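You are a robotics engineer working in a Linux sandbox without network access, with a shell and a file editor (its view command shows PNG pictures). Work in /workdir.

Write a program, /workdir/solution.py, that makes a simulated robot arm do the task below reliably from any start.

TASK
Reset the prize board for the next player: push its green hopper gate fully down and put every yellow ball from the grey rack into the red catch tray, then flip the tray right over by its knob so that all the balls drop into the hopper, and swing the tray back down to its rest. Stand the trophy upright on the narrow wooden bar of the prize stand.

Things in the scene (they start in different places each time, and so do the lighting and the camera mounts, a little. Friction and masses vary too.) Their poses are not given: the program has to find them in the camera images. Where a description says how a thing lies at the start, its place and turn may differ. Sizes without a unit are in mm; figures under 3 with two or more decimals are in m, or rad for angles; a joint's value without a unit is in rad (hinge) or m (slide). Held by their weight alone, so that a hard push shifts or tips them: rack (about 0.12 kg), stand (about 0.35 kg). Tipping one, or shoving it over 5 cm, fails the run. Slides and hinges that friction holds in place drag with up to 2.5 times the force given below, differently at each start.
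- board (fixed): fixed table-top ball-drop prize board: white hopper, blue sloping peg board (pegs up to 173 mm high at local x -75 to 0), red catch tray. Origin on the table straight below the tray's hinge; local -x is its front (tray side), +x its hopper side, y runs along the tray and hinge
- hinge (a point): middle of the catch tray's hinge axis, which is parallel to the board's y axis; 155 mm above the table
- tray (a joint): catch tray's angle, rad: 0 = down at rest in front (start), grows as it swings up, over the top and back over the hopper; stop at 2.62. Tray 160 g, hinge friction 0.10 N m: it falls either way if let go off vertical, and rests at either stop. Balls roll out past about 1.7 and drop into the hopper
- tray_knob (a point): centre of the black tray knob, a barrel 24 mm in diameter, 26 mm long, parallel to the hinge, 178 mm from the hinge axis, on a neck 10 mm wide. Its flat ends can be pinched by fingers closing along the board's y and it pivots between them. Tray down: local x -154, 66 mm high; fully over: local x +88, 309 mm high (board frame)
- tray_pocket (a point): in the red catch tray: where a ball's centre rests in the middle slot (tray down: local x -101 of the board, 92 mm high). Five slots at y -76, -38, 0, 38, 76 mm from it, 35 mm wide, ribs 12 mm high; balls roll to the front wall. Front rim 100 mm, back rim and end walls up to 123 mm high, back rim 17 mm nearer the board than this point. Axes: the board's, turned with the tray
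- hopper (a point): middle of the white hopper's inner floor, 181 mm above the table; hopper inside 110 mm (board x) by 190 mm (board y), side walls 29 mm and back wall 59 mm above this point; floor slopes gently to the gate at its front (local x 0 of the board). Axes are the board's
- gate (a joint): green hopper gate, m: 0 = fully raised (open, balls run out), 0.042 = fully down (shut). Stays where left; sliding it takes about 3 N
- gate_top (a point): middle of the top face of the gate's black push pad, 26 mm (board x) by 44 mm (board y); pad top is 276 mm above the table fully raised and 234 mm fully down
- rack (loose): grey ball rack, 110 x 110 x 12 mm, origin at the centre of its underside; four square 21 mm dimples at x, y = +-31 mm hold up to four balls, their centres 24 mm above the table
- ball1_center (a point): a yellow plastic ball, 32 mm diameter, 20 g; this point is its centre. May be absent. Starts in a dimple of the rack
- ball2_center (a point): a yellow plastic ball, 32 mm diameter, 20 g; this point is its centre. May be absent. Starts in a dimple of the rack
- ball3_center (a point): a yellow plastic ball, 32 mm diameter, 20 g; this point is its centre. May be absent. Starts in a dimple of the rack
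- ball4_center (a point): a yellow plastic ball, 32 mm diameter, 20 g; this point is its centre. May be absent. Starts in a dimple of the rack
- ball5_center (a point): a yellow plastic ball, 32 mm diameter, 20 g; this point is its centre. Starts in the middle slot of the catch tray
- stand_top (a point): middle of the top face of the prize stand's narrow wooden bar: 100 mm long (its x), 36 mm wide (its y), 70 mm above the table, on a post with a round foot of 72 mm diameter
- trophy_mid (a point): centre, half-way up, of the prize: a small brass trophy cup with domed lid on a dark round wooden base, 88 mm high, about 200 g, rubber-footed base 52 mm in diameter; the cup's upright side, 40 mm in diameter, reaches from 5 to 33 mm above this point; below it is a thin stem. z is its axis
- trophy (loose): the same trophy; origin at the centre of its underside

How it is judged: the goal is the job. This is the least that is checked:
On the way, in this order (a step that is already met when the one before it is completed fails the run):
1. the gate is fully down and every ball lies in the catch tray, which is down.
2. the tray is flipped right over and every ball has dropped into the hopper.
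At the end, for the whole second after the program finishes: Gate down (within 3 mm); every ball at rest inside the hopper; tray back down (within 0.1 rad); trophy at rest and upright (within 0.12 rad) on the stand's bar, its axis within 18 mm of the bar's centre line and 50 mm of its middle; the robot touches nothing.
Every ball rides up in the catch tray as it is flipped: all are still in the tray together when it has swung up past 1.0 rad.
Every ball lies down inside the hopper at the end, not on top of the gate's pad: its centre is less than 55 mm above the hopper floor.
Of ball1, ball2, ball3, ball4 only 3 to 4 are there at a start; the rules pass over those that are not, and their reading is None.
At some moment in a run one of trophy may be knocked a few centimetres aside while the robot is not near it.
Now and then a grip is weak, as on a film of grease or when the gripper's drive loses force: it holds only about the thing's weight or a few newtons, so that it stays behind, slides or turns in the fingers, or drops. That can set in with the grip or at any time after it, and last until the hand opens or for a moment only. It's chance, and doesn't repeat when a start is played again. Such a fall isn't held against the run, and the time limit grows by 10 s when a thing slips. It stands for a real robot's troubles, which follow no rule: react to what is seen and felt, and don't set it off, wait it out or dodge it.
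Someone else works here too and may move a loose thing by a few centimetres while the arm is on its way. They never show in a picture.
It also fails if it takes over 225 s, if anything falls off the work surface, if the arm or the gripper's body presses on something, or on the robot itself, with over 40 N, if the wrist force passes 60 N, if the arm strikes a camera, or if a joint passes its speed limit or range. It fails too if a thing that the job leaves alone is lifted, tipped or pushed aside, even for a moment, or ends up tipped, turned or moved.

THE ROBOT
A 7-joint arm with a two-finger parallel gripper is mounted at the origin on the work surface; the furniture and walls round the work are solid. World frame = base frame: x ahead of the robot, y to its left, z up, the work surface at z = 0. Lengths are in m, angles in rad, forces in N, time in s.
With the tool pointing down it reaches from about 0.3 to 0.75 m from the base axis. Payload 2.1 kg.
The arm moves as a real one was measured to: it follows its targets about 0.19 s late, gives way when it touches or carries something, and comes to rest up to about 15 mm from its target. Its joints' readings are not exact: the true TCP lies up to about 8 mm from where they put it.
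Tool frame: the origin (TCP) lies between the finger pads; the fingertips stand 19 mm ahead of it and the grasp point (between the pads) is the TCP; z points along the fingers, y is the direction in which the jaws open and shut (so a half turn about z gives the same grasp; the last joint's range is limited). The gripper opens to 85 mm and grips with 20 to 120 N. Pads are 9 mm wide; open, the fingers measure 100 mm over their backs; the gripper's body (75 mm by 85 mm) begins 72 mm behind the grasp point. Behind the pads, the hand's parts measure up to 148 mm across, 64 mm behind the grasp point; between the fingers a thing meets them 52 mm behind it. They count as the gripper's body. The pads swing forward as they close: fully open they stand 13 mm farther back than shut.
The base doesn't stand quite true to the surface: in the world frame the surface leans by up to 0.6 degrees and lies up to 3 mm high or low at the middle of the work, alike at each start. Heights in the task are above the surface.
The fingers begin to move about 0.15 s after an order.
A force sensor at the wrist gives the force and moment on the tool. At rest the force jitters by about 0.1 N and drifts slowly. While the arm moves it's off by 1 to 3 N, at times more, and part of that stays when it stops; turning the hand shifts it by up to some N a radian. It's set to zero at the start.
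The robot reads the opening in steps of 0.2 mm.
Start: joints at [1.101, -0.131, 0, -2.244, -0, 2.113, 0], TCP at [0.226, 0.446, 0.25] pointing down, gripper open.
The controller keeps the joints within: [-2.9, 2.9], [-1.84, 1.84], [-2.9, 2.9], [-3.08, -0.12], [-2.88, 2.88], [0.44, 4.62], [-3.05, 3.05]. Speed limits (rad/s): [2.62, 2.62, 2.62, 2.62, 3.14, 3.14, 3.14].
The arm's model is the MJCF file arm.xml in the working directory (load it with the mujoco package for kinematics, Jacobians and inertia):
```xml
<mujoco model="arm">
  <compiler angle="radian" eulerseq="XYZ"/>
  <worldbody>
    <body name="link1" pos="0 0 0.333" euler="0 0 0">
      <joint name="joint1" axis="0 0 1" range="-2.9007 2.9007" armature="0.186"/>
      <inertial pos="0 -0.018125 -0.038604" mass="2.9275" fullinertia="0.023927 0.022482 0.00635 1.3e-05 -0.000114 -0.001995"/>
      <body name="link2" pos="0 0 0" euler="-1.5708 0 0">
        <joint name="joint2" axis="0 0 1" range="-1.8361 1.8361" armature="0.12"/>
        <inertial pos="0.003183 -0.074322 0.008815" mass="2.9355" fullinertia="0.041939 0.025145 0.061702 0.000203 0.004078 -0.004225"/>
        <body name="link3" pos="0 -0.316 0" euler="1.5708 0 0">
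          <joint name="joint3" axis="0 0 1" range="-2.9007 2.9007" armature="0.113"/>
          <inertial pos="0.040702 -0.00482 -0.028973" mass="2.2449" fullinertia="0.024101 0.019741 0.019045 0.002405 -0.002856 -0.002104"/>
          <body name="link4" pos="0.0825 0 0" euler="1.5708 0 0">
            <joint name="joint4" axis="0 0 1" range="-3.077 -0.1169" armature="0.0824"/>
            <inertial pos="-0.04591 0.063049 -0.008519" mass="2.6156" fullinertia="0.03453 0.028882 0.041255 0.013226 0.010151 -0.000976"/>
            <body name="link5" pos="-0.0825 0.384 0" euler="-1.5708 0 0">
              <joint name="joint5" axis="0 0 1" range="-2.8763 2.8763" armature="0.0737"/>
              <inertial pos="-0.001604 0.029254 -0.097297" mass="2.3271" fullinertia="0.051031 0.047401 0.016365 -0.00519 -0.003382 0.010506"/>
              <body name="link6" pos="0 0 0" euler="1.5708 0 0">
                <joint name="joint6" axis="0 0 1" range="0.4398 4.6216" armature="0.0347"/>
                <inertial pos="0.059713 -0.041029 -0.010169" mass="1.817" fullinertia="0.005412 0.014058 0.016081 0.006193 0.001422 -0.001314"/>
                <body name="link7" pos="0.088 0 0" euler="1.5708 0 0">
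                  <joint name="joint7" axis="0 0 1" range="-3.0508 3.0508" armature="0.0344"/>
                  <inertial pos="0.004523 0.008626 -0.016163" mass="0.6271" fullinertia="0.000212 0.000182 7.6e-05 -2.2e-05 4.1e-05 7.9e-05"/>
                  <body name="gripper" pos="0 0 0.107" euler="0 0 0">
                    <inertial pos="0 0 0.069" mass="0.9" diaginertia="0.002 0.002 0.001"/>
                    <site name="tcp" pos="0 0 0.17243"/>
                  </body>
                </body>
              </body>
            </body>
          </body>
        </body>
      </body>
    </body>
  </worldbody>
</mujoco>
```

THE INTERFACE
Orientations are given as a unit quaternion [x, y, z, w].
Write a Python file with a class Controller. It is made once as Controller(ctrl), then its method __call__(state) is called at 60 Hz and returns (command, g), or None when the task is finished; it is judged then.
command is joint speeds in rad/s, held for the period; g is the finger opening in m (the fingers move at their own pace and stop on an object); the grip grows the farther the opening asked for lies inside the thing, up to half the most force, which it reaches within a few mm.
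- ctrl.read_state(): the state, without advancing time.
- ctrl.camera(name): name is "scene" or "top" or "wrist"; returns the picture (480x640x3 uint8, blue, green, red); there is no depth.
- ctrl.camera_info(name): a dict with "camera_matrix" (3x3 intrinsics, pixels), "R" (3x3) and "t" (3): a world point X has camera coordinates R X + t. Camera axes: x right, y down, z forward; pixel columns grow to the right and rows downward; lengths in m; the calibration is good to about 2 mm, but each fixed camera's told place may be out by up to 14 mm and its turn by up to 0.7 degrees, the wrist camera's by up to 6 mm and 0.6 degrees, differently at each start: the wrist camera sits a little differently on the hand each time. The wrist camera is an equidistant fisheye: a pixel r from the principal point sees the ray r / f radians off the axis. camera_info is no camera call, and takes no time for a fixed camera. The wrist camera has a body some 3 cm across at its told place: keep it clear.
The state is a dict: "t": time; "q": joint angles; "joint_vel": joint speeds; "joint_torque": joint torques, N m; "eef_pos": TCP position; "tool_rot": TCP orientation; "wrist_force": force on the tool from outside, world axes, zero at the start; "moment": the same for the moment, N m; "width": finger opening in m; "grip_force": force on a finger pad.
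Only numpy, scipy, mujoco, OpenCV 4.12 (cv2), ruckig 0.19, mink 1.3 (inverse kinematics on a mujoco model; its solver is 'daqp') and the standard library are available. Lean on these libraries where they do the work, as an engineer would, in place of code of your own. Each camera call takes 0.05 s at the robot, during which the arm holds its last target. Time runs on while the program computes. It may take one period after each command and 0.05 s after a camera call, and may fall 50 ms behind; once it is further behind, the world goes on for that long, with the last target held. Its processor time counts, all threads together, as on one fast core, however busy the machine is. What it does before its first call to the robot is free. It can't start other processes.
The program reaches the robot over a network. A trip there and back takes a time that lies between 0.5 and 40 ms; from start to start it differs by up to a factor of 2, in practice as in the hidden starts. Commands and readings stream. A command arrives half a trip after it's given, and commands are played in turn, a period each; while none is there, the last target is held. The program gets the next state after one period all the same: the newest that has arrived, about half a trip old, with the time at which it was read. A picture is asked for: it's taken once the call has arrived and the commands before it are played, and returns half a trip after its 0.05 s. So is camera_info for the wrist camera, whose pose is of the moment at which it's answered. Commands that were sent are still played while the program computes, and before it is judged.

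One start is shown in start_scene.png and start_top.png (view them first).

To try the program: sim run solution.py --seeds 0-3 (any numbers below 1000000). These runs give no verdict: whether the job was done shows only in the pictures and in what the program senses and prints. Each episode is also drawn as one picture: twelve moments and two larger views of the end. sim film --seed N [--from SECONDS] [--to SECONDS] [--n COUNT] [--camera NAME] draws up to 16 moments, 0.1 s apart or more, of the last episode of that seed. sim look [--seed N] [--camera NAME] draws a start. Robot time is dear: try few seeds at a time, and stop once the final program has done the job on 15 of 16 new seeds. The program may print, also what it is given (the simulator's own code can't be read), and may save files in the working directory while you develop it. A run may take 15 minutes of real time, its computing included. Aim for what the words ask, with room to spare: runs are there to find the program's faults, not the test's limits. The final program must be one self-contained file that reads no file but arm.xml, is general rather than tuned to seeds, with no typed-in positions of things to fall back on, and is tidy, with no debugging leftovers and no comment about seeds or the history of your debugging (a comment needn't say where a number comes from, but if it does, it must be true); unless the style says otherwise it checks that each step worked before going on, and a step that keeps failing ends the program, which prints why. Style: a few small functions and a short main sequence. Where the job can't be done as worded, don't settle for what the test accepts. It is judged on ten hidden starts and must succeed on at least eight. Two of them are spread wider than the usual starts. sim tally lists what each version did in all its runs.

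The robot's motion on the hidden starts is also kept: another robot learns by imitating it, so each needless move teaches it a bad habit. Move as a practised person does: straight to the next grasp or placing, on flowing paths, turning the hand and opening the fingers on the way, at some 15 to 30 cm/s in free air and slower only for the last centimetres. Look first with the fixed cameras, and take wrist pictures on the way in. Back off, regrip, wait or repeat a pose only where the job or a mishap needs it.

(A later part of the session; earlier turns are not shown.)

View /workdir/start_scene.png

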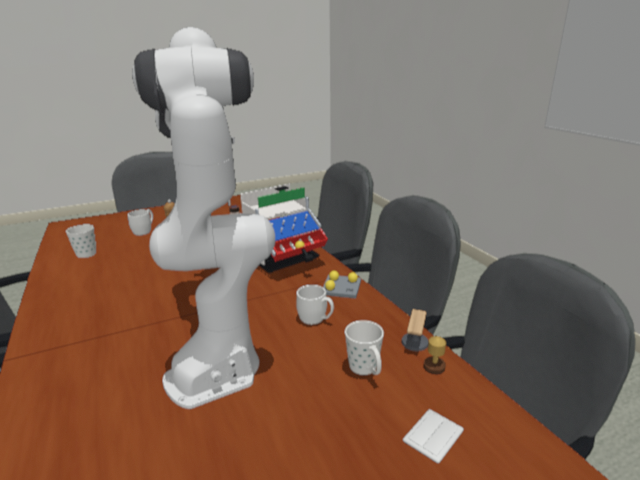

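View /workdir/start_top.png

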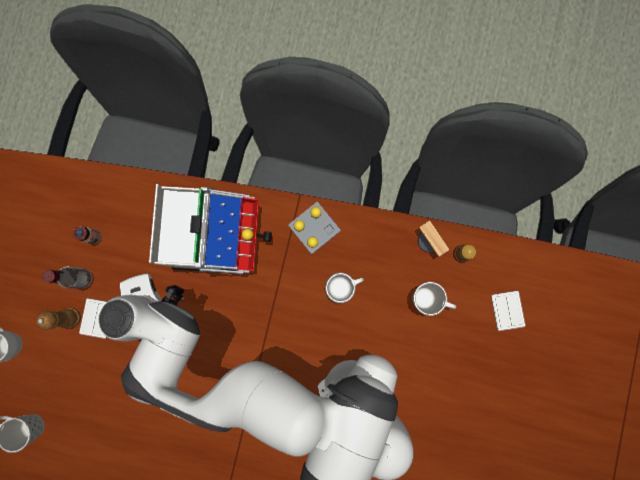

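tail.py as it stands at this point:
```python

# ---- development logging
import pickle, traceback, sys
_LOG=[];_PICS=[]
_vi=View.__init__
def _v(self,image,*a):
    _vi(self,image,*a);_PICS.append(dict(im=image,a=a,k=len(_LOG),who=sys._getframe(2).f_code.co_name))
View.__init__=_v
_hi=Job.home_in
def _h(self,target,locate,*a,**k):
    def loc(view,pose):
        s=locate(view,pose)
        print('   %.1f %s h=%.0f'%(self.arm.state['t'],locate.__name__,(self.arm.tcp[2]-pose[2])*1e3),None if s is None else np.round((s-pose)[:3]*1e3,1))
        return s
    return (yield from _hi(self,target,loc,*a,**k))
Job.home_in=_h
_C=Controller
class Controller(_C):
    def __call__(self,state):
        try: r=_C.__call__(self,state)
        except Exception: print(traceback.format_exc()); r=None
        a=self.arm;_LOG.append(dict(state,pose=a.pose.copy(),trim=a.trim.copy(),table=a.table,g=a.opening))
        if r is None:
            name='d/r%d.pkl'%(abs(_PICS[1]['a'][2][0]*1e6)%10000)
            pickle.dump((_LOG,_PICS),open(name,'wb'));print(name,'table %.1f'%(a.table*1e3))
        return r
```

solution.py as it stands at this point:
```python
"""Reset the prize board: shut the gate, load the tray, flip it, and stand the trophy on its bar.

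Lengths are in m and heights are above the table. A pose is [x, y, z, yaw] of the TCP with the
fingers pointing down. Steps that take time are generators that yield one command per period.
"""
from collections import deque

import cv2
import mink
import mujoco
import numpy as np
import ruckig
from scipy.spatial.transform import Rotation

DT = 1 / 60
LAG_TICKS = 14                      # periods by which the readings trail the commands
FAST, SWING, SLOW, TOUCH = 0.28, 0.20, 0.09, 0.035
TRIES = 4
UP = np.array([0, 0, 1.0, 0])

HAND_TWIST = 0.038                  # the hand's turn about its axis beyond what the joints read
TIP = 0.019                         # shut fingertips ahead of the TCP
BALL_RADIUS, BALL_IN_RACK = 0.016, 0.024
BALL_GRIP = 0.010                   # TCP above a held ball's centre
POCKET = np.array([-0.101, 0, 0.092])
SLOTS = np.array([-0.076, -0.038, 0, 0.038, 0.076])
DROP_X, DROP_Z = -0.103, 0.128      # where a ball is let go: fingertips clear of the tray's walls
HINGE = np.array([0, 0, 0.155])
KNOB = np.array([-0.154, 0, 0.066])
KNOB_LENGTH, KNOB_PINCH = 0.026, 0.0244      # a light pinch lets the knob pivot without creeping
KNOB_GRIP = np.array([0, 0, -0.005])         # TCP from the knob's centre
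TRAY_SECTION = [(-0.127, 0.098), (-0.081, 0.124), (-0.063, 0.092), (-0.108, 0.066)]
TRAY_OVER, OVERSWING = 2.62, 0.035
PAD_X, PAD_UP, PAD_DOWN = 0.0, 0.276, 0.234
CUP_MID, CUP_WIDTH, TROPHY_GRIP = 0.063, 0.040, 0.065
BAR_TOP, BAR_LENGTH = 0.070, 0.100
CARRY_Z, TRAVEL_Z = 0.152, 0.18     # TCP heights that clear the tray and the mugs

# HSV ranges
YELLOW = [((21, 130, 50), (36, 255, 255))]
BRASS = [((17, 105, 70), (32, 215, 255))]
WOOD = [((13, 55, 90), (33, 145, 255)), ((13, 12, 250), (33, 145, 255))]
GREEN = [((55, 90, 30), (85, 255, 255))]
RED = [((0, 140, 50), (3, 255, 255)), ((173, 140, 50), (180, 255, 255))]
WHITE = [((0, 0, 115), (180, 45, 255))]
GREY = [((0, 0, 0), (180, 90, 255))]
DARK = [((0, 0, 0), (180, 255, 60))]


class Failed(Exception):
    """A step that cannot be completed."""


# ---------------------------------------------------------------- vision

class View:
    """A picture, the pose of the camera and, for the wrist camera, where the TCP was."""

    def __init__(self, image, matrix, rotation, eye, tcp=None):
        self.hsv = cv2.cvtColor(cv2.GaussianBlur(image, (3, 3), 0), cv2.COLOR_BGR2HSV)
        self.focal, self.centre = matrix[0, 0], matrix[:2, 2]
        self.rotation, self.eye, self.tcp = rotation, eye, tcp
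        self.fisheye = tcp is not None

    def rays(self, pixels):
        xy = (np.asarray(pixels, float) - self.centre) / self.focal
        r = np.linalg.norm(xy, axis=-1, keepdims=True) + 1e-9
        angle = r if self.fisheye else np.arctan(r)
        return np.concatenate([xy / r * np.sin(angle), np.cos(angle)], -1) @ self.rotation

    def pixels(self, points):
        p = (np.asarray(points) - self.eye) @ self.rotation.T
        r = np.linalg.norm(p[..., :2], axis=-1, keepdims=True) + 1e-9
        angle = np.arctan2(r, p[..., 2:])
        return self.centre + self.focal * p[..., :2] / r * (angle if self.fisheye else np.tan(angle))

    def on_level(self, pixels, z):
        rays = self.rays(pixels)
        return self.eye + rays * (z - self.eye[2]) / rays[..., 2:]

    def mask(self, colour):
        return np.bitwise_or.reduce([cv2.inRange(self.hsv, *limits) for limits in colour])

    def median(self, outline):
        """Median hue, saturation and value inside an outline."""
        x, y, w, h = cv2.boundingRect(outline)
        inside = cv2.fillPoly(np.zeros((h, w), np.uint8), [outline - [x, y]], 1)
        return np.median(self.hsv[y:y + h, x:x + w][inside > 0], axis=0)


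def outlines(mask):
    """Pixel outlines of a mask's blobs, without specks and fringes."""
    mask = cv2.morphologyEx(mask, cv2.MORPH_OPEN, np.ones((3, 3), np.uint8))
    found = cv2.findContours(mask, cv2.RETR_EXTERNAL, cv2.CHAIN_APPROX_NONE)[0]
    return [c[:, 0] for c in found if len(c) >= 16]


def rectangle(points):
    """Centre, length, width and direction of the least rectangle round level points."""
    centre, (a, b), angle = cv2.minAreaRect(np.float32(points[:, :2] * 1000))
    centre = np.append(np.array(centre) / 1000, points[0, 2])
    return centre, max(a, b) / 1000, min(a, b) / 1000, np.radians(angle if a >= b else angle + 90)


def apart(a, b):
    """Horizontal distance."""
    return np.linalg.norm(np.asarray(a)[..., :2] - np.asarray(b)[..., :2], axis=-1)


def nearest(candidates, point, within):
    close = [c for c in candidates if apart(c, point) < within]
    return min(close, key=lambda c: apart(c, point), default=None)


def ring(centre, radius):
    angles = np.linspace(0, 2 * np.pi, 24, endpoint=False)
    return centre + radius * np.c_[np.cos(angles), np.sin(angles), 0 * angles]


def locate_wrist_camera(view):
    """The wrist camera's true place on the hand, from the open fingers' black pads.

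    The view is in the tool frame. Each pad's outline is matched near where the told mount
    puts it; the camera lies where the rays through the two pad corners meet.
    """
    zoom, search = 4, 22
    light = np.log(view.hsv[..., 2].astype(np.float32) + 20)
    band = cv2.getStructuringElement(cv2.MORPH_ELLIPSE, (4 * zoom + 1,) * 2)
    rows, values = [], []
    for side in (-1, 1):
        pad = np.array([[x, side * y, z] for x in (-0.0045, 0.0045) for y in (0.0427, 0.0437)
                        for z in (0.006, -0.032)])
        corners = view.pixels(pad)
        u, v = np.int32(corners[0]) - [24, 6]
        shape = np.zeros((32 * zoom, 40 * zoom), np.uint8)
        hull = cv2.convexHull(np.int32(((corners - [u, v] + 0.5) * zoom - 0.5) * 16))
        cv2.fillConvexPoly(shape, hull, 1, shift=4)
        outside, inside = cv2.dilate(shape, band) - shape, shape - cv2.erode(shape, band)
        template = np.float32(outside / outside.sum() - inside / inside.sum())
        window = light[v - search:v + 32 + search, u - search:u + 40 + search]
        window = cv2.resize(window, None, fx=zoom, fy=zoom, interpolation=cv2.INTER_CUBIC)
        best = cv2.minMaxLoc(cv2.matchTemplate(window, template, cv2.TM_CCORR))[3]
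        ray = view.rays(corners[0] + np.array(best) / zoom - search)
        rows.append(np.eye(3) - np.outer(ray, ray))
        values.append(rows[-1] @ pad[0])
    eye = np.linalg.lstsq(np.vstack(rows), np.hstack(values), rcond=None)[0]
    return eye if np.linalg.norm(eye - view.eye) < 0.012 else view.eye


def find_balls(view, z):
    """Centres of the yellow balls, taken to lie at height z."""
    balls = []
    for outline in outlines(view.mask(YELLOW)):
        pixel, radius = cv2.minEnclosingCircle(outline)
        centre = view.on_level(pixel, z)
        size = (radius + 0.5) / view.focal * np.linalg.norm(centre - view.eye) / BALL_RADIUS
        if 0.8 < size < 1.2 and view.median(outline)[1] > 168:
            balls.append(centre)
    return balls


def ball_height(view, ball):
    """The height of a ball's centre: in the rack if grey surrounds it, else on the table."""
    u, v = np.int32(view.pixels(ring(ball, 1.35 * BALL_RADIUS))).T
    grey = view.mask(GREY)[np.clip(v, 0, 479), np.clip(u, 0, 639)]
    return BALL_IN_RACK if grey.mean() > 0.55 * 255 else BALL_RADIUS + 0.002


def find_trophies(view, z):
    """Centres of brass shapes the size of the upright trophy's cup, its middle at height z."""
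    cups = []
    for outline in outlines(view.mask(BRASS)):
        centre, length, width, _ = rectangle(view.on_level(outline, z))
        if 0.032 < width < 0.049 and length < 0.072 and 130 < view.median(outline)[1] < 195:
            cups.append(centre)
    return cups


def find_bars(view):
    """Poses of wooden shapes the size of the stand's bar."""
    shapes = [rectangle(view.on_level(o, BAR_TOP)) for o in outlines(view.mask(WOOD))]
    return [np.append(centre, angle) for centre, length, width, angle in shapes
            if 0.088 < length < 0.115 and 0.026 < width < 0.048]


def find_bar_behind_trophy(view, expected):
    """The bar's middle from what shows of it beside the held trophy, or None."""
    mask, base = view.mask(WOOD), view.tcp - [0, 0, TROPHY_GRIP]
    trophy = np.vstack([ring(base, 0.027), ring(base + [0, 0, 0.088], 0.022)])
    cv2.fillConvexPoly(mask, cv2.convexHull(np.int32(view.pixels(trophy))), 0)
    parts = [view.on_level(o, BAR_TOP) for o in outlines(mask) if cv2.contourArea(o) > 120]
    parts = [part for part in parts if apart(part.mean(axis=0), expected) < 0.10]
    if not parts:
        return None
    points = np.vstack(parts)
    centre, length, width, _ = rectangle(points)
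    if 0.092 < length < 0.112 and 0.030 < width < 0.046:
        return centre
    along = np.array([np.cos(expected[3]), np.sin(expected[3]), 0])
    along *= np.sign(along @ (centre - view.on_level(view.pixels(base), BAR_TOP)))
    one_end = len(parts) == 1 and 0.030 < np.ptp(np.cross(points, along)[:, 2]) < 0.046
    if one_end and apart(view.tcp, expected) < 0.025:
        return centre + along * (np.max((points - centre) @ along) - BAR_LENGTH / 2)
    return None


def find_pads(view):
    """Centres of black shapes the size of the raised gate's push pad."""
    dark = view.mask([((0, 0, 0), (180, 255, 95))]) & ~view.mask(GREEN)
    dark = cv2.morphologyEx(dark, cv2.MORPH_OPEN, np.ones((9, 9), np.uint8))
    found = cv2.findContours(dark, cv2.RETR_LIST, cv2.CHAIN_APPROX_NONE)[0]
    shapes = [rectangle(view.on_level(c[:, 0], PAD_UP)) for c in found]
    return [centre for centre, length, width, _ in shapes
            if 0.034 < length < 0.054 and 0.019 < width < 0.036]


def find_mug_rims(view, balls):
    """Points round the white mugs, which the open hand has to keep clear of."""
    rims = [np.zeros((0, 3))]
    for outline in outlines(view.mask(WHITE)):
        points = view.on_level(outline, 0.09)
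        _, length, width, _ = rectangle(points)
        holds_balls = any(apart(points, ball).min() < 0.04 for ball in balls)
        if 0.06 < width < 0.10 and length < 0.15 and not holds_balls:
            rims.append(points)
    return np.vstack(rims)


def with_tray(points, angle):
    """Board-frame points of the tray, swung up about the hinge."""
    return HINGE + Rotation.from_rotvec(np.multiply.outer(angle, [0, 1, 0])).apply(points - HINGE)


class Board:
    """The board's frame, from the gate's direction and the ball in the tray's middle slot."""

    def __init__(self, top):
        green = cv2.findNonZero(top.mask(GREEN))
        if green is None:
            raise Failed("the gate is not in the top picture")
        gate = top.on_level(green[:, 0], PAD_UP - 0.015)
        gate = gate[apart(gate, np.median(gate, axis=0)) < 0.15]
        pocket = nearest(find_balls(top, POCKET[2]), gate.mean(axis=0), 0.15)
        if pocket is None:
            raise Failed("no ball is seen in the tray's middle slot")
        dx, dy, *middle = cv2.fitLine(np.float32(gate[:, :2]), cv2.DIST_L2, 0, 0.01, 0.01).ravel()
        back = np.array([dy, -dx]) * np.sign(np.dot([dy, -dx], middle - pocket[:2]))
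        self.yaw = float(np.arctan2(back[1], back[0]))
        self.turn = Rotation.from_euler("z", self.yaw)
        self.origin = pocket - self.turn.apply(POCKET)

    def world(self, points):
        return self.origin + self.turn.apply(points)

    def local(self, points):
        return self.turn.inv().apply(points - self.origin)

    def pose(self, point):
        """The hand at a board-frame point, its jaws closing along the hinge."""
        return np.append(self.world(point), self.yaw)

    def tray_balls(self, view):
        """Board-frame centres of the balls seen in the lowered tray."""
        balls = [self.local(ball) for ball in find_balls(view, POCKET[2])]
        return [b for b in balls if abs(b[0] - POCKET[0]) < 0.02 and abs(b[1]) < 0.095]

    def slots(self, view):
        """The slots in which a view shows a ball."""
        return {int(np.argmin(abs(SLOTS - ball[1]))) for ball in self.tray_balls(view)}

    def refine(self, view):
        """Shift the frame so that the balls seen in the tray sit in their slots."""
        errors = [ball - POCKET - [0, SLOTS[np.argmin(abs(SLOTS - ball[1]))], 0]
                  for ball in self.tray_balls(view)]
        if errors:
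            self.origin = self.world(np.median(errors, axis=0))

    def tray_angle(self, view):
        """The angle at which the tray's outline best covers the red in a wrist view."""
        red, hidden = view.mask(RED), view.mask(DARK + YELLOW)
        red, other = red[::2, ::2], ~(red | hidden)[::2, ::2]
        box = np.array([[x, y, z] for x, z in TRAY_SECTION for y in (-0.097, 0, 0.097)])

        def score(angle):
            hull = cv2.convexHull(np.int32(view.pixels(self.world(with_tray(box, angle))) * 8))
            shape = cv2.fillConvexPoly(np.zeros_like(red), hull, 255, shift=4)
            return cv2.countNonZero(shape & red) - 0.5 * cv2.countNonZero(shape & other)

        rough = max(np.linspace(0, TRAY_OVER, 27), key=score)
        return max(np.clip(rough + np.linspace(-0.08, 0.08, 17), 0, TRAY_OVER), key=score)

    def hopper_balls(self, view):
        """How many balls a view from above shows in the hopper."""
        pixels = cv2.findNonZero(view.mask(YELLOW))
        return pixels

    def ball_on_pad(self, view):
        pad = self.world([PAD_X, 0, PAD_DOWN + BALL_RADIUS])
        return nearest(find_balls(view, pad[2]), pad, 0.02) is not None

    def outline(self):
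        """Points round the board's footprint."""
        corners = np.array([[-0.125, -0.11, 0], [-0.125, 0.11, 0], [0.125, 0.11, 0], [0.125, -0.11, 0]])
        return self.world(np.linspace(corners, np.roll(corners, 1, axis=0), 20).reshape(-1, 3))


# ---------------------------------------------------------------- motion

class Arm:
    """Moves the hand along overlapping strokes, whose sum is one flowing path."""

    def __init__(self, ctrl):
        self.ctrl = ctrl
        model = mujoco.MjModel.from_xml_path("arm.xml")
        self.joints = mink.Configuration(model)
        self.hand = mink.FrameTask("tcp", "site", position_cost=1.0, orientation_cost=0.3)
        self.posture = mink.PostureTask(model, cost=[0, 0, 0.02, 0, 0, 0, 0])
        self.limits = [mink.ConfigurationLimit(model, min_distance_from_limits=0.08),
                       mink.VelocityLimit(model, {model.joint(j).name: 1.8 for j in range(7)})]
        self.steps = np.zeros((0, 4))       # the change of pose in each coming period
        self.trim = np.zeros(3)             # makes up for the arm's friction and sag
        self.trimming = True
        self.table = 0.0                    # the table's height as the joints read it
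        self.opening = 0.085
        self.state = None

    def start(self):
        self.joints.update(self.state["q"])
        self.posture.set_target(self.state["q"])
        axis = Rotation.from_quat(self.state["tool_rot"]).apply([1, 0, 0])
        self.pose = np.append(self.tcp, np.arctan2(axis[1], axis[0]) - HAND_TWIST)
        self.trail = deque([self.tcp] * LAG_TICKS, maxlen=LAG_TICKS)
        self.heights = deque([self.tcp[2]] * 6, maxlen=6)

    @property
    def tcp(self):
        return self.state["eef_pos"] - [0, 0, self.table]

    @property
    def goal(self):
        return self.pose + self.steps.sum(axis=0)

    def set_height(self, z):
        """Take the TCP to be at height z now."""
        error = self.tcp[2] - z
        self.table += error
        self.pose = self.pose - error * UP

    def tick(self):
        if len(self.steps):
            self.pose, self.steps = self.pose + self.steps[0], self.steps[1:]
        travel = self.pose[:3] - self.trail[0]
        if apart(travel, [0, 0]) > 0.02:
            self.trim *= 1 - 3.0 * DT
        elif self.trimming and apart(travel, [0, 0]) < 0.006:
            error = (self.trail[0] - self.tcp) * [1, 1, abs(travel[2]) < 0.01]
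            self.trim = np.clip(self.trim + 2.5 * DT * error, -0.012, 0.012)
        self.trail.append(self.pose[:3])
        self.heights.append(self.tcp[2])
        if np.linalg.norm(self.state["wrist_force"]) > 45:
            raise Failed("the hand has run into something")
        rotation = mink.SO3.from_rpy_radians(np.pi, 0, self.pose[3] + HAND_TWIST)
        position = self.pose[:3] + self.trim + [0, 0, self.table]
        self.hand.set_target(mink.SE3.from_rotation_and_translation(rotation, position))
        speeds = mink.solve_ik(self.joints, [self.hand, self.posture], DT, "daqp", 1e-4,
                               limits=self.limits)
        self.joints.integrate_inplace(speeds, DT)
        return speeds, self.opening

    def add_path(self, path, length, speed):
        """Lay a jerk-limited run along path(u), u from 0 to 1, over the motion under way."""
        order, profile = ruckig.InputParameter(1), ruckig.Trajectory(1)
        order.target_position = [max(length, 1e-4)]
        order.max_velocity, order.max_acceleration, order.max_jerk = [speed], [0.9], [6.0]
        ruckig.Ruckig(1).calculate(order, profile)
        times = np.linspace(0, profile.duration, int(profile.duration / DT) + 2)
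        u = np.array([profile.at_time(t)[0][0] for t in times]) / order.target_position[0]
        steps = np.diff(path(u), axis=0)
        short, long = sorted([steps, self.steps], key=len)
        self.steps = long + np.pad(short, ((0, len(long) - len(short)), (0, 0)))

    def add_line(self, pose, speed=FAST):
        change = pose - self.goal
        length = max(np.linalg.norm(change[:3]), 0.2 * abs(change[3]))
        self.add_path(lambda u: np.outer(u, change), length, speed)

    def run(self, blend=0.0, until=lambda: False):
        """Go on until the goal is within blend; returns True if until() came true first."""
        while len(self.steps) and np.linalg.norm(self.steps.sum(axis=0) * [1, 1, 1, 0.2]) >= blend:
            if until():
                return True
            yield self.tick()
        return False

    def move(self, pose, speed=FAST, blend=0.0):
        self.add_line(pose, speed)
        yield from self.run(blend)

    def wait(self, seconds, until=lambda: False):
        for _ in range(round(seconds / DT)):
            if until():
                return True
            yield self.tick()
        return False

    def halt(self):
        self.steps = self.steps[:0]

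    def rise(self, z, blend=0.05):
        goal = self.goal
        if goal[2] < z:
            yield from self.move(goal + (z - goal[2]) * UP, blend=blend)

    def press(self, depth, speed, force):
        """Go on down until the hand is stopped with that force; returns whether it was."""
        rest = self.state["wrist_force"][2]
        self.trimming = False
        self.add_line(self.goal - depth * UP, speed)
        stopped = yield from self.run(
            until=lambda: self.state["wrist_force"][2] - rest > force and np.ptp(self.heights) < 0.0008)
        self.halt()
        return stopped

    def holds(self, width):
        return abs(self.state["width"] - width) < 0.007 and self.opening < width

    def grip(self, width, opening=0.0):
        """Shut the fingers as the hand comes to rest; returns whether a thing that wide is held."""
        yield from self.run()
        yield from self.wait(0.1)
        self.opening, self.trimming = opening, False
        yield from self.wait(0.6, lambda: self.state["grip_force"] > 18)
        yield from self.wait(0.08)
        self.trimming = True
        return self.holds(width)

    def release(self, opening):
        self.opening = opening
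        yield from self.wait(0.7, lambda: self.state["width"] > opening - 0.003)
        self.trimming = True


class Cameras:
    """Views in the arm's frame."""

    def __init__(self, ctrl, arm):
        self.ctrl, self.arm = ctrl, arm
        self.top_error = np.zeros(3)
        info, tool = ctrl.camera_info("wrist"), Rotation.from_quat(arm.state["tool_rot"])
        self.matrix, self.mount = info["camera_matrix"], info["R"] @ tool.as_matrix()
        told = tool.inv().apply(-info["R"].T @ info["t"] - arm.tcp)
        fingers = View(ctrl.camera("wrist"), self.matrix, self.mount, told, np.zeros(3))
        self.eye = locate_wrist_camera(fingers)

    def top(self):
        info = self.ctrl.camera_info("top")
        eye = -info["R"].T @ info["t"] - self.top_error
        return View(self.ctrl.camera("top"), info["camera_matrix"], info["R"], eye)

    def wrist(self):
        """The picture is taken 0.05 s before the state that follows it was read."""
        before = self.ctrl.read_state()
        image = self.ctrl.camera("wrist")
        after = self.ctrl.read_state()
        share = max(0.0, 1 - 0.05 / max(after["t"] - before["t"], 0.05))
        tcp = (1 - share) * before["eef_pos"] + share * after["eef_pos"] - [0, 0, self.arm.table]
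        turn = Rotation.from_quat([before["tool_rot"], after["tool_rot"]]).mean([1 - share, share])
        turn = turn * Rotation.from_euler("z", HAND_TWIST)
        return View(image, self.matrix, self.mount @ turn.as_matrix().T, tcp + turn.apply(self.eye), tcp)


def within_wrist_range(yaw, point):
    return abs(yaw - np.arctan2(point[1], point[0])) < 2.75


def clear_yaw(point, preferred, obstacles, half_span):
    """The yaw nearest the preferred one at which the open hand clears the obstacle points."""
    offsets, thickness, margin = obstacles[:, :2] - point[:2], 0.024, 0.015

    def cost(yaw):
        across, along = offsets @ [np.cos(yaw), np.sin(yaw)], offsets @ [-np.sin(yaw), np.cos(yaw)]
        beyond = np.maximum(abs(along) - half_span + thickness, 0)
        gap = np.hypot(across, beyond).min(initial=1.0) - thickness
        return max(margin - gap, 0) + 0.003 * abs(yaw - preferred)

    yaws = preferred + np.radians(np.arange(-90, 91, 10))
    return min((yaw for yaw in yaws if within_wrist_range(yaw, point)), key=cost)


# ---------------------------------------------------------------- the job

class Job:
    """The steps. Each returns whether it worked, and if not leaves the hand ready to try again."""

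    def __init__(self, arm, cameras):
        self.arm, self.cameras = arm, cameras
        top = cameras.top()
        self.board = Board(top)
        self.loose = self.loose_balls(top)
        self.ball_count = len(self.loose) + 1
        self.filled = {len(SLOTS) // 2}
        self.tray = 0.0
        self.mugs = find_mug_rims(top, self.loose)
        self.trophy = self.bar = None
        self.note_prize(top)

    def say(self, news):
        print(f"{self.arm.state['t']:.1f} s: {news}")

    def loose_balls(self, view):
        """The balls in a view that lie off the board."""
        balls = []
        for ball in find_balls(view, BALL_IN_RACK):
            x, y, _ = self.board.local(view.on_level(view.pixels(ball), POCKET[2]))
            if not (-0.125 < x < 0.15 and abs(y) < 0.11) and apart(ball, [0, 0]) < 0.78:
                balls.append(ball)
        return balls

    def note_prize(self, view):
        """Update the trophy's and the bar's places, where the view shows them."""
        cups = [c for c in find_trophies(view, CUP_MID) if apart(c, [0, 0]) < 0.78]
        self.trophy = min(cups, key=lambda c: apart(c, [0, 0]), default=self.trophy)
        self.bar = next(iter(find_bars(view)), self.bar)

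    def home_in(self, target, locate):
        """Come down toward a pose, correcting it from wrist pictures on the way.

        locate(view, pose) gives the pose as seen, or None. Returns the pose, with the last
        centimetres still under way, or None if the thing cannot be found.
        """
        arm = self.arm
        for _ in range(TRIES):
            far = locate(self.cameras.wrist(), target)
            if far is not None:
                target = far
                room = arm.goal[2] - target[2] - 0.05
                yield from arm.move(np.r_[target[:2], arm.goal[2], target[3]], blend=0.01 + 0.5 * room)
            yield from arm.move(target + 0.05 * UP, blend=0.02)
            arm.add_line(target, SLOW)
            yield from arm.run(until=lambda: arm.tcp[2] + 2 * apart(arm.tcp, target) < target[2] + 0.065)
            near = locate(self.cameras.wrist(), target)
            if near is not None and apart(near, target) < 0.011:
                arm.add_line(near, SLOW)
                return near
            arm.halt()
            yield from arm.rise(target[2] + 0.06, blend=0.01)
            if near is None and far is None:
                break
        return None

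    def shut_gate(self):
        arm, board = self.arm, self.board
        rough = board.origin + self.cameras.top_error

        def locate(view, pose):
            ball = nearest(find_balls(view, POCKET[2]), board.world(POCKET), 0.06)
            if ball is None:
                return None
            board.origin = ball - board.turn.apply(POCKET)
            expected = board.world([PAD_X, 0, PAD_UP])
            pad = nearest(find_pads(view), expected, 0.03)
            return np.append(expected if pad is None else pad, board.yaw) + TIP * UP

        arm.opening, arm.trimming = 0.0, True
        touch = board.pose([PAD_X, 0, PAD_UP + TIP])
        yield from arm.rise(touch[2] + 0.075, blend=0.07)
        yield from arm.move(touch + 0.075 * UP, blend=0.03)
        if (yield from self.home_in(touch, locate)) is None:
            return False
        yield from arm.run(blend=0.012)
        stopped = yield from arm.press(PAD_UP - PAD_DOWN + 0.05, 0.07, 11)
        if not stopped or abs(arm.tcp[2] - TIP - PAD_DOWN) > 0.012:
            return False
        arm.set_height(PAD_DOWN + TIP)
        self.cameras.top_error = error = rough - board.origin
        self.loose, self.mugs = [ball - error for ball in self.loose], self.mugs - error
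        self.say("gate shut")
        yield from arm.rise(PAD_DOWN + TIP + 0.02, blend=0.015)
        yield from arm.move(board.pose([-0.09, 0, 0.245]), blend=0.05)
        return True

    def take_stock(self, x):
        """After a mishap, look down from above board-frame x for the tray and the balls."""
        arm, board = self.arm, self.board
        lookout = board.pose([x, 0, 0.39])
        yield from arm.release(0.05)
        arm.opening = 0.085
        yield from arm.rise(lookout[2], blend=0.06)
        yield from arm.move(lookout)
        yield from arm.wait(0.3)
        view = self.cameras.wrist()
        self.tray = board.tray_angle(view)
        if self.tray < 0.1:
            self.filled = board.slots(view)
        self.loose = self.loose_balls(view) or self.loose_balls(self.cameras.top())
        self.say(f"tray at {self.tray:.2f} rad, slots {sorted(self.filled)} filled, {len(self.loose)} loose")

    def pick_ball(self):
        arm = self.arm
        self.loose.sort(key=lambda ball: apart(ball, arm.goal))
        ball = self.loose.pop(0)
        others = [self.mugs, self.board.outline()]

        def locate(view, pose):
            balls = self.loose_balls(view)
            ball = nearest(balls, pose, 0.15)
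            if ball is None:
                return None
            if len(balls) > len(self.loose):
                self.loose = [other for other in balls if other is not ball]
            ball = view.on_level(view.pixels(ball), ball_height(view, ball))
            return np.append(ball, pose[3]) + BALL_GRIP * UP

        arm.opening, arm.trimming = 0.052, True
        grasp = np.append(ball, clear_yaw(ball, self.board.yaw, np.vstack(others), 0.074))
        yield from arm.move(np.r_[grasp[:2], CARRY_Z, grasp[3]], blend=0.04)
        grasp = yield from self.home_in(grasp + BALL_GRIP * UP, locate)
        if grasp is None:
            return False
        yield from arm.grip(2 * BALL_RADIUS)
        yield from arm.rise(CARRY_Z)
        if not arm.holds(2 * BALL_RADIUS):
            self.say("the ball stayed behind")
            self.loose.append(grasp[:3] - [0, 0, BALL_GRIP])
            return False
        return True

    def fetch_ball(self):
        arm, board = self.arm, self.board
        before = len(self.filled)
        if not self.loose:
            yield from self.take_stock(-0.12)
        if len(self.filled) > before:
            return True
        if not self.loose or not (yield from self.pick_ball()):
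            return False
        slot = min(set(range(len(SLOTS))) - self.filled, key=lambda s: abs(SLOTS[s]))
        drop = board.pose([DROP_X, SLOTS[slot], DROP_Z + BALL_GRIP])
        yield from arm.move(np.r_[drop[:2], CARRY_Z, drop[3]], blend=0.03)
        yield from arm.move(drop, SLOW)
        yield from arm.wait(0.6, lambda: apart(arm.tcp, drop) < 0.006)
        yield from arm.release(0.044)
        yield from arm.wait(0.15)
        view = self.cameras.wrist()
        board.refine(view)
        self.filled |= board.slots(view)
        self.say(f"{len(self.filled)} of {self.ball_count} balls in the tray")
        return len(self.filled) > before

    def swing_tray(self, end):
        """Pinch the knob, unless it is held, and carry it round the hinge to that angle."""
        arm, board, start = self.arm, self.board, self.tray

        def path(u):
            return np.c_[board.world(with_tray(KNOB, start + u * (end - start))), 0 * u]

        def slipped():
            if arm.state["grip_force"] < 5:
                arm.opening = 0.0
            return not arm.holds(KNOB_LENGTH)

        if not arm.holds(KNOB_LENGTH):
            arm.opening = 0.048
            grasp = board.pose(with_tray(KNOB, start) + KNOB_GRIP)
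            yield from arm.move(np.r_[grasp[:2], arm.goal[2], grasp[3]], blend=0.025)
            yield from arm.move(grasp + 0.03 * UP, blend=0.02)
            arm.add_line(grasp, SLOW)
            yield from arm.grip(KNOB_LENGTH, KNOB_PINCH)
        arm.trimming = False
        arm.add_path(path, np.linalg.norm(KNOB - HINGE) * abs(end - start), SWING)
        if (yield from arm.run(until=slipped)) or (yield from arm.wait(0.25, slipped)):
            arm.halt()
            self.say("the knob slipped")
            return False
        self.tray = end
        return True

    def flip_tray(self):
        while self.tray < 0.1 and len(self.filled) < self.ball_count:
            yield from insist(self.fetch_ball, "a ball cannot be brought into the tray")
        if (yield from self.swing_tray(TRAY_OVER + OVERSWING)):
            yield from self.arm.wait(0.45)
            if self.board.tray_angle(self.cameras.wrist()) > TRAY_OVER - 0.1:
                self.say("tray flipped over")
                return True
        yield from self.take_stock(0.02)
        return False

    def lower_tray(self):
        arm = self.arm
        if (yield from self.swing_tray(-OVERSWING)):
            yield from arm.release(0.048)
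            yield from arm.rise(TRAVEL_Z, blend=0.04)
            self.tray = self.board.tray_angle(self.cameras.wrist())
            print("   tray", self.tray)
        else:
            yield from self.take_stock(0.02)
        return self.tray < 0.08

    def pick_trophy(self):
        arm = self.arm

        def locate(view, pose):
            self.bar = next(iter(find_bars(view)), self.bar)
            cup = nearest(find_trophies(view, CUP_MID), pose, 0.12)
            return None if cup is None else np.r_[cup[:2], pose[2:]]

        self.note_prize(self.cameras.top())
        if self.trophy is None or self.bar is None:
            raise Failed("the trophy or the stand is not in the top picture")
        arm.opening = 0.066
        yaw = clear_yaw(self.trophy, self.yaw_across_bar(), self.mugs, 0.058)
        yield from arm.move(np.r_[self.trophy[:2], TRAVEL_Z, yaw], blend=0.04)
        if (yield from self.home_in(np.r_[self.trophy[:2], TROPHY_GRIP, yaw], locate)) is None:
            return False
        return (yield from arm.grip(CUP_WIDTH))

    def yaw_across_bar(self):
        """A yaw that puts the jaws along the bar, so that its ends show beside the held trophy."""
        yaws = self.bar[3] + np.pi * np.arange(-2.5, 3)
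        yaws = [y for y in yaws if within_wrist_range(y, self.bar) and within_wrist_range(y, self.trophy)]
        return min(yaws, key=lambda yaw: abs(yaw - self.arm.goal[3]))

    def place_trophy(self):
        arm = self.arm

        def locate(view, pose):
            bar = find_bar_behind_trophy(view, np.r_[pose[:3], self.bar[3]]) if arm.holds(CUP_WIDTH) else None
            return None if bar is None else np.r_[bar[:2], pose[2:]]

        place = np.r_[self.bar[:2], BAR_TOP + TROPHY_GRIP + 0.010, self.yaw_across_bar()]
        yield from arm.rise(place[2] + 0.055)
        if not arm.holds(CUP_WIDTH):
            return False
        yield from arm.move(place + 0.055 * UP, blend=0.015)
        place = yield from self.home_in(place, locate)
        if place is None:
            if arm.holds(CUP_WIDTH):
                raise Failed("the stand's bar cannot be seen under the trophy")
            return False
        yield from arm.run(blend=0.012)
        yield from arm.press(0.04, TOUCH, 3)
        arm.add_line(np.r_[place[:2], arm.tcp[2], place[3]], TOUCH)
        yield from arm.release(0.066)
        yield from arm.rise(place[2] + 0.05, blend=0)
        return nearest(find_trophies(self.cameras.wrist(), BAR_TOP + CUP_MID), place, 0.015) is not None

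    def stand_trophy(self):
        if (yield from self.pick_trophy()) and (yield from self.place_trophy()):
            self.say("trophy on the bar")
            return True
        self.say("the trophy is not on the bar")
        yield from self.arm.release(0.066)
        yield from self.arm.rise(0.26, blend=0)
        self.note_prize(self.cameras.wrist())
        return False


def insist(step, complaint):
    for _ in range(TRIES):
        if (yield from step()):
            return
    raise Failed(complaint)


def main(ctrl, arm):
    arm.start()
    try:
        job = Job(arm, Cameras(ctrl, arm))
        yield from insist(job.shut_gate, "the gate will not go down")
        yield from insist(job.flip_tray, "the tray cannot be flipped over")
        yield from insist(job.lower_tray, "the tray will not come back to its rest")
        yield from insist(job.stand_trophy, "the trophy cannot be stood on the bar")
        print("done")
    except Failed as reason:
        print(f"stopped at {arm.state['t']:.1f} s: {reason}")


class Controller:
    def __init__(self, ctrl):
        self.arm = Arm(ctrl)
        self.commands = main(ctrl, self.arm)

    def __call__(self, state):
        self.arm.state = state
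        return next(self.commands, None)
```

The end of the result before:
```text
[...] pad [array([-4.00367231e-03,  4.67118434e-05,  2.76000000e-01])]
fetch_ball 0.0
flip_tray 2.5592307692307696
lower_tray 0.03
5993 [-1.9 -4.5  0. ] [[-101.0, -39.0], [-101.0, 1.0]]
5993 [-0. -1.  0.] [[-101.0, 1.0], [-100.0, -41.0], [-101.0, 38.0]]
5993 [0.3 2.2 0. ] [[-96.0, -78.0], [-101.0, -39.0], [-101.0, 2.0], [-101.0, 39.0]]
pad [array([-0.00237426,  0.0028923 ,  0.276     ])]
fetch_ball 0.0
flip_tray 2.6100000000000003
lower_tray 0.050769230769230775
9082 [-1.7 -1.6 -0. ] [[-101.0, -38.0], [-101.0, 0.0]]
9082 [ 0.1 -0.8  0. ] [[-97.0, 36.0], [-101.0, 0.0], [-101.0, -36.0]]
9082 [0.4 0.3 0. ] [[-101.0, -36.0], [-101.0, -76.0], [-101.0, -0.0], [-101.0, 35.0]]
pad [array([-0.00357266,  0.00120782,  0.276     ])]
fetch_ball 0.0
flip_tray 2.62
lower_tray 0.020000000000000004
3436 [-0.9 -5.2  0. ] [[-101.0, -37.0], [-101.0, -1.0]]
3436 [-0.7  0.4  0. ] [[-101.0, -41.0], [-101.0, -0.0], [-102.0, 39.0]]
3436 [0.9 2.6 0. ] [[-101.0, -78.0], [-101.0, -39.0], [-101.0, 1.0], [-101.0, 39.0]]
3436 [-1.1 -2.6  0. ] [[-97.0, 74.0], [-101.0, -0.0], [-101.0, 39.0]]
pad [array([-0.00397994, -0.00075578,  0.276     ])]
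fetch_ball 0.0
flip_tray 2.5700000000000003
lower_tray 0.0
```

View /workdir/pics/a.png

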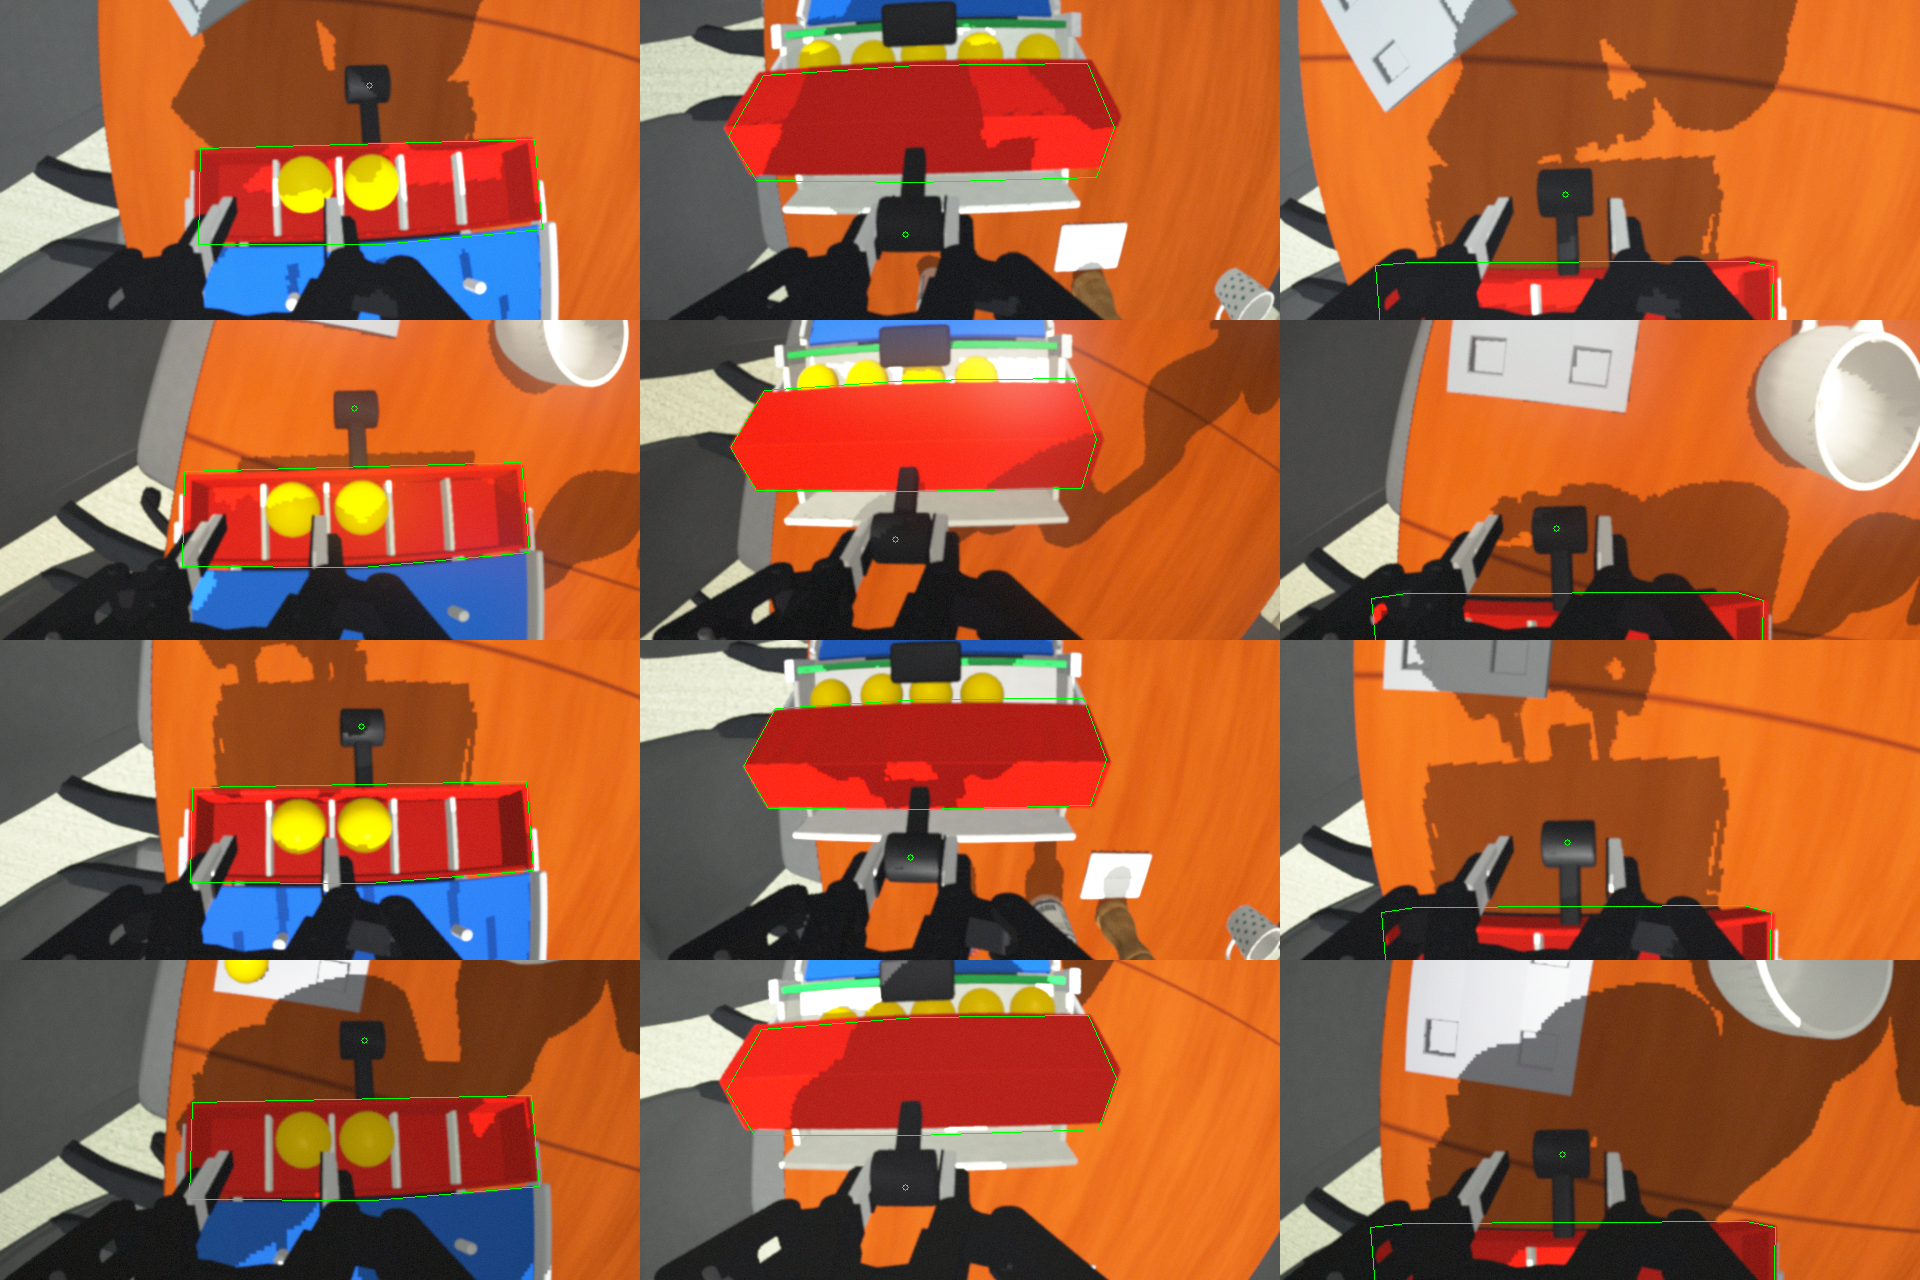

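```bash
cd /workdir; python - <<'E'
s=open('solution.py').read()
def rep(a,b):
    global s
    assert s.count(a)==1,a
    s=s.replace(a,b)
rep('''    def median(self, outline):''','''    def share(self, colour, points):
        """The share of those world points that show that colour."""
        u, v = np.int32(self.pixels(points) + 0.5).T
        return np.mean(self.mask(colour)[np.clip(v, 0, 479), np.clip(u, 0, 639)] > 0)

    def median(self, outline):''')
rep('''    u, v = np.int32(view.pixels(ring(ball, 1.35 * BALL_RADIUS))).T
    grey = view.mask(GREY)[np.clip(v, 0, 479), np.clip(u, 0, 639)]
    return BALL_IN_RACK if grey.mean() > 0.55 * 255 else BALL_RADIUS + 0.002
''','''    in_rack = view.share(GREY + DARK, ring(ball, 1.35 * BALL_RADIUS)) > 0.55
    return BALL_IN_RACK if in_rack else BALL_RADIUS + 0.002
''')
a=s.index('    def tray_balls(');b=s.index('    def tray_angle')
s=s[:a]+'''    def shows_ball(self, view, point):
        return view.share(YELLOW, ring(self.world(point), 0.008)) > 0.6

    def filled_slots(self, view):
        return {i for i, y in enumerate(SLOTS) if self.shows_ball(view, POCKET + [0, y, 0])}

    def refine(self, view):
        """Shift the frame so that the balls seen in the lowered tray sit in their slots."""
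        offsets = [self.local(ball) - POCKET - [0, y, 0]
                   for ball in find_balls(view, POCKET[2]) for y in SLOTS]
        offsets = [offset for offset in offsets if np.linalg.norm(offset) < 0.014]
        if offsets:
            self.origin = self.world(np.median(offsets, axis=0))

'''+s[b:]
s=s.replace('board.slots(view)','board.filled_slots(view)')
a=s.index('    def hopper_balls(');b=s.index('    def outline(')
s=s[:a]+'''    def hopper_balls(self, view):
        """How many balls' worth of the hopper a view from above shows yellow."""
        x, y = np.meshgrid(np.arange(-0.01, 0.12, 0.002), np.arange(-0.11, 0.11, 0.002))
        grid = self.world(np.c_[x.ravel(), y.ravel(), np.full(x.size, HOPPER_FLOOR + BALL_RADIUS)])
        return view.share(YELLOW, grid) * x.size * 0.002 ** 2 / (np.pi * BALL_RADIUS ** 2)

'''+s[b:]
rep('PAD_X, PAD_UP, PAD_DOWN = 0.0, 0.276, 0.234','PAD_UP, PAD_DOWN, HOPPER_FLOOR = 0.276, 0.234, 0.181')
s=s.replace('[PAD_X, 0,','[0, 0,')
rep('2.62, 0.035','2.62, 0.06')
rep('''            if self.board.tray_angle(self.cameras.wrist()) > TRAY_OVER - 0.1:
''','''            view = self.cameras.wrist()
            if self.board.shows_ball(view, [0, 0, PAD_DOWN + BALL_RADIUS]):
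                raise Failed("a ball has come to rest on the gate's pad")
            print("   tray", self.board.tray_angle(view))
            if self.board.tray_angle(view) > TRAY_OVER - 0.12:
''')
rep('''        return self.tray < 0.08
''','''        return self.tray < 0.09

    def fill_hopper(self):
        yield from insist(self.flip_tray, "the tray cannot be flipped over")
        yield from insist(self.lower_tray, "the tray will not come back to its rest")
        top = self.cameras.top()
        self.note_prize(top)
        print("   hopper", self.board.hopper_balls(top))
        if self.board.hopper_balls(top) < self.ball_total - 0.9:
            view = yield from self.take_stock(0.10)
            self.ball_count = self.ball_total - round(self.board.hopper_balls(view))
            if self.ball_count > 0:
                return False
        self.say("balls in the hopper, tray down")
        return True
''')
rep('''{len(self.loose)} loose")
''','''{len(self.loose)} loose")
        return view
''')
rep("self.ball_count = len(self.loose) + 1","self.ball_total = self.ball_count = len(self.loose) + 1")
rep('''        self.note_prize(self.cameras.top())
        if self.trophy is None''','''        if self.trophy is None''')
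rep('''        yield from insist(job.flip_tray, "the tray cannot be flipped over")
        yield from insist(job.lower_tray, "the tray will not come back to its rest")
''','''        yield from insist(job.fill_hopper, "not every ball is in the hopper")
''')
open('solution.py','w').write(s)
t=open('tail.py').read()
t=t.replace("""print('   %.1f %s""","""if s is None or apart(s,pose)>.008 or locate.__qualname__.count('trophy'): print('   %.1f %s""").replace("locate.__name__","locate.__qualname__.split('.')[1]")
open('tail.py','w').write(t)
E
cat solution.py tail.py > dev.py; sim run dev.py --seeds 4-11
```

```text
seed 4: ran (28.42 s)
  peaks (forces smoothed over 0.04 s; joint_speed as a share of its limit): {'wrist_N': 29.78, 'joint_speed': 0.33}
  printed:
       1.5 shut_gate h=71 [18.  -3.1 -0. ]
    3.5 s: gate shut
    8.9 s: 2 of 4 balls in the tray
    13.8 s: 3 of 4 balls in the tray
    18.7 s: 4 of 4 balls in the tray
       tray 2.62
    24.2 s: tray flipped over
    stopped at 27.1 s: the hand has run into something
    d/r9860.pkl table 3.7
seed 5: ran (32.75 s)
  peaks (forces smoothed over 0.04 s; joint_speed as a share of its limit): {'wrist_N': 29.32, 'joint_speed': 0.32}; upsets: ['trophy knocked at 18.3 s']
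  printed:
    3.7 s: gate shut
    9.0 s: 2 of 5 balls in the tray
    13.4 s: 3 of 5 balls in the tray
    18.2 s: 4 of 5 balls in the tray
    23.1 s: 5 of 5 balls in the tray
       tray 2.5900000000000003
    28.5 s: tray flipped over
    stopped at 31.4 s: the hand has run into something
    d/r6624.pkl table 4.0
seed 6: ran (33.33 s, 0.08 s of it while the program computed)
  peaks (forces smoothed over 0.04 s; joint_speed as a share of its limit): {'wrist_N': 29.31, 'joint_speed': 0.4}; upsets: ['trophy knocked at 6.9 s']
  printed:
       1.4 shut_gate h=72 [ 7.5  5.7 -0. ]
    3.4 s: gate shut
    8.8 s: 2 of 5 balls in the tray
    13.6 s: 3 of 5 balls in the tray
    18.4 s: 4 of 5 balls in the tray
    23.5 s: 5 of 5 balls in the tray
       tray 2.58
    29.0 s: tray flipped over
    stopped at 31.9 s: the hand has run into something
    d/r832.pkl table 3.3
seed 7: ran (34.37 s)
  peaks (forces smoothed over 0.04 s; joint_speed as a share of its limit): {'wrist_N': 25.73, 'joint_speed': 0.31}; upsets: ['trophy knocked at 11.0 s']
  printed:
    3.5 s: gate shut
    9.1 s: 2 of 5 balls in the tray
    14.0 s: 3 of 5 balls in the tray
    19.2 s: 4 of 5 balls in the tray
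    24.7 s: 5 of 5 balls in the tray
       tray 2.58
    30.1 s: tray flipped over
    stopped at 33.1 s: the hand has run into something
    d/r5308.pkl table 3.7
seed 8: ran (28.92 s)
  peaks (forces smoothed over 0.04 s; joint_speed as a share of its limit): {'wrist_N': 26.17, 'joint_speed': 0.4}; upsets: ['trophy knocked at 21.9 s']
  printed:
    3.4 s: gate shut
    8.9 s: 2 of 4 balls in the tray
    14.0 s: 3 of 4 balls in the tray
    19.2 s: 4 of 4 balls in the tray
       tray 2.62
    24.7 s: tray flipped over
    stopped at 27.6 s: the hand has run into something
    d/r5321.pkl table 3.7
seed 9: ran (34.1 s)
  peaks (forces smoothed over 0.04 s; joint_speed as a share of its limit): {'wrist_N': 27.43, 'joint_speed': 0.35}
  printed:
       1.8 shut_gate h=71 [-12.4  -8.3  -0. ]
    3.7 s: gate shut
    9.1 s: 2 of 5 balls in the tray
    14.0 s: 3 of 5 balls in the tray
    19.0 s: 4 of 5 balls in the tray
    24.4 s: 5 of 5 balls in the tray
       tray 2.6
    29.9 s: tray flipped over
    stopped at 32.8 s: the hand has run into something
    d/r9278.pkl table 4.1
seed 10: ran (37.38 s)
  peaks (forces smoothed over 0.04 s; joint_speed as a share of its limit): {'wrist_N': 25.96, 'joint_speed': 0.31}
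  printed:
       1.5 shut_gate h=71 [ 4.7 -8.6 -0. ]
    3.5 s: gate shut
    9.9 s: 2 of 5 balls in the tray
    15.6 s: 3 of 5 balls in the tray
    21.5 s: 4 of 5 balls in the tray
    27.7 s: 5 of 5 balls in the tray
       tray 2.6100000000000003
    33.1 s: tray flipped over
    stopped at 36.1 s: the hand has run into something
    d/r9808.pkl table 3.7
seed 11: ran (30.61 s)
  peaks (forces smoothed over 0.04 s; joint_speed as a share of its limit): {'wrist_N': 27.06, 'joint_speed': 0.34}; upsets: ['trophy knocked at 24.2 s']
  printed:
       1.3 shut_gate h=74 [22.4 -0.6 -0. ]
    3.5 s: gate shut
    9.4 s: 2 of 4 balls in the tray
    15.2 s: 3 of 4 balls in the tray
    20.9 s: 4 of 4 balls in the tray
       tray 2.62
    26.4 s: tray flipped over
    stopped at 29.3 s: the hand has run into something
    d/r3306.pkl table 3.4
seed 4 drawn, picture: /workdir/pics/film_32_4.png
seed 5 drawn, picture: /workdir/pics/film_32_5.png
seed 6 drawn, picture: /workdir/pics/film_32_6.png
seed 7 drawn, picture: /workdir/pics/film_32_7.png
seed 8 drawn, picture: /workdir/pics/film_32_8.png
seed 9 drawn, picture: /workdir/pics/film_32_9.png
seed 10 drawn, picture: /workdir/pics/film_32_10.png
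seed 11 drawn, picture: /workdir/pics/film_32_11.png
8 run
```

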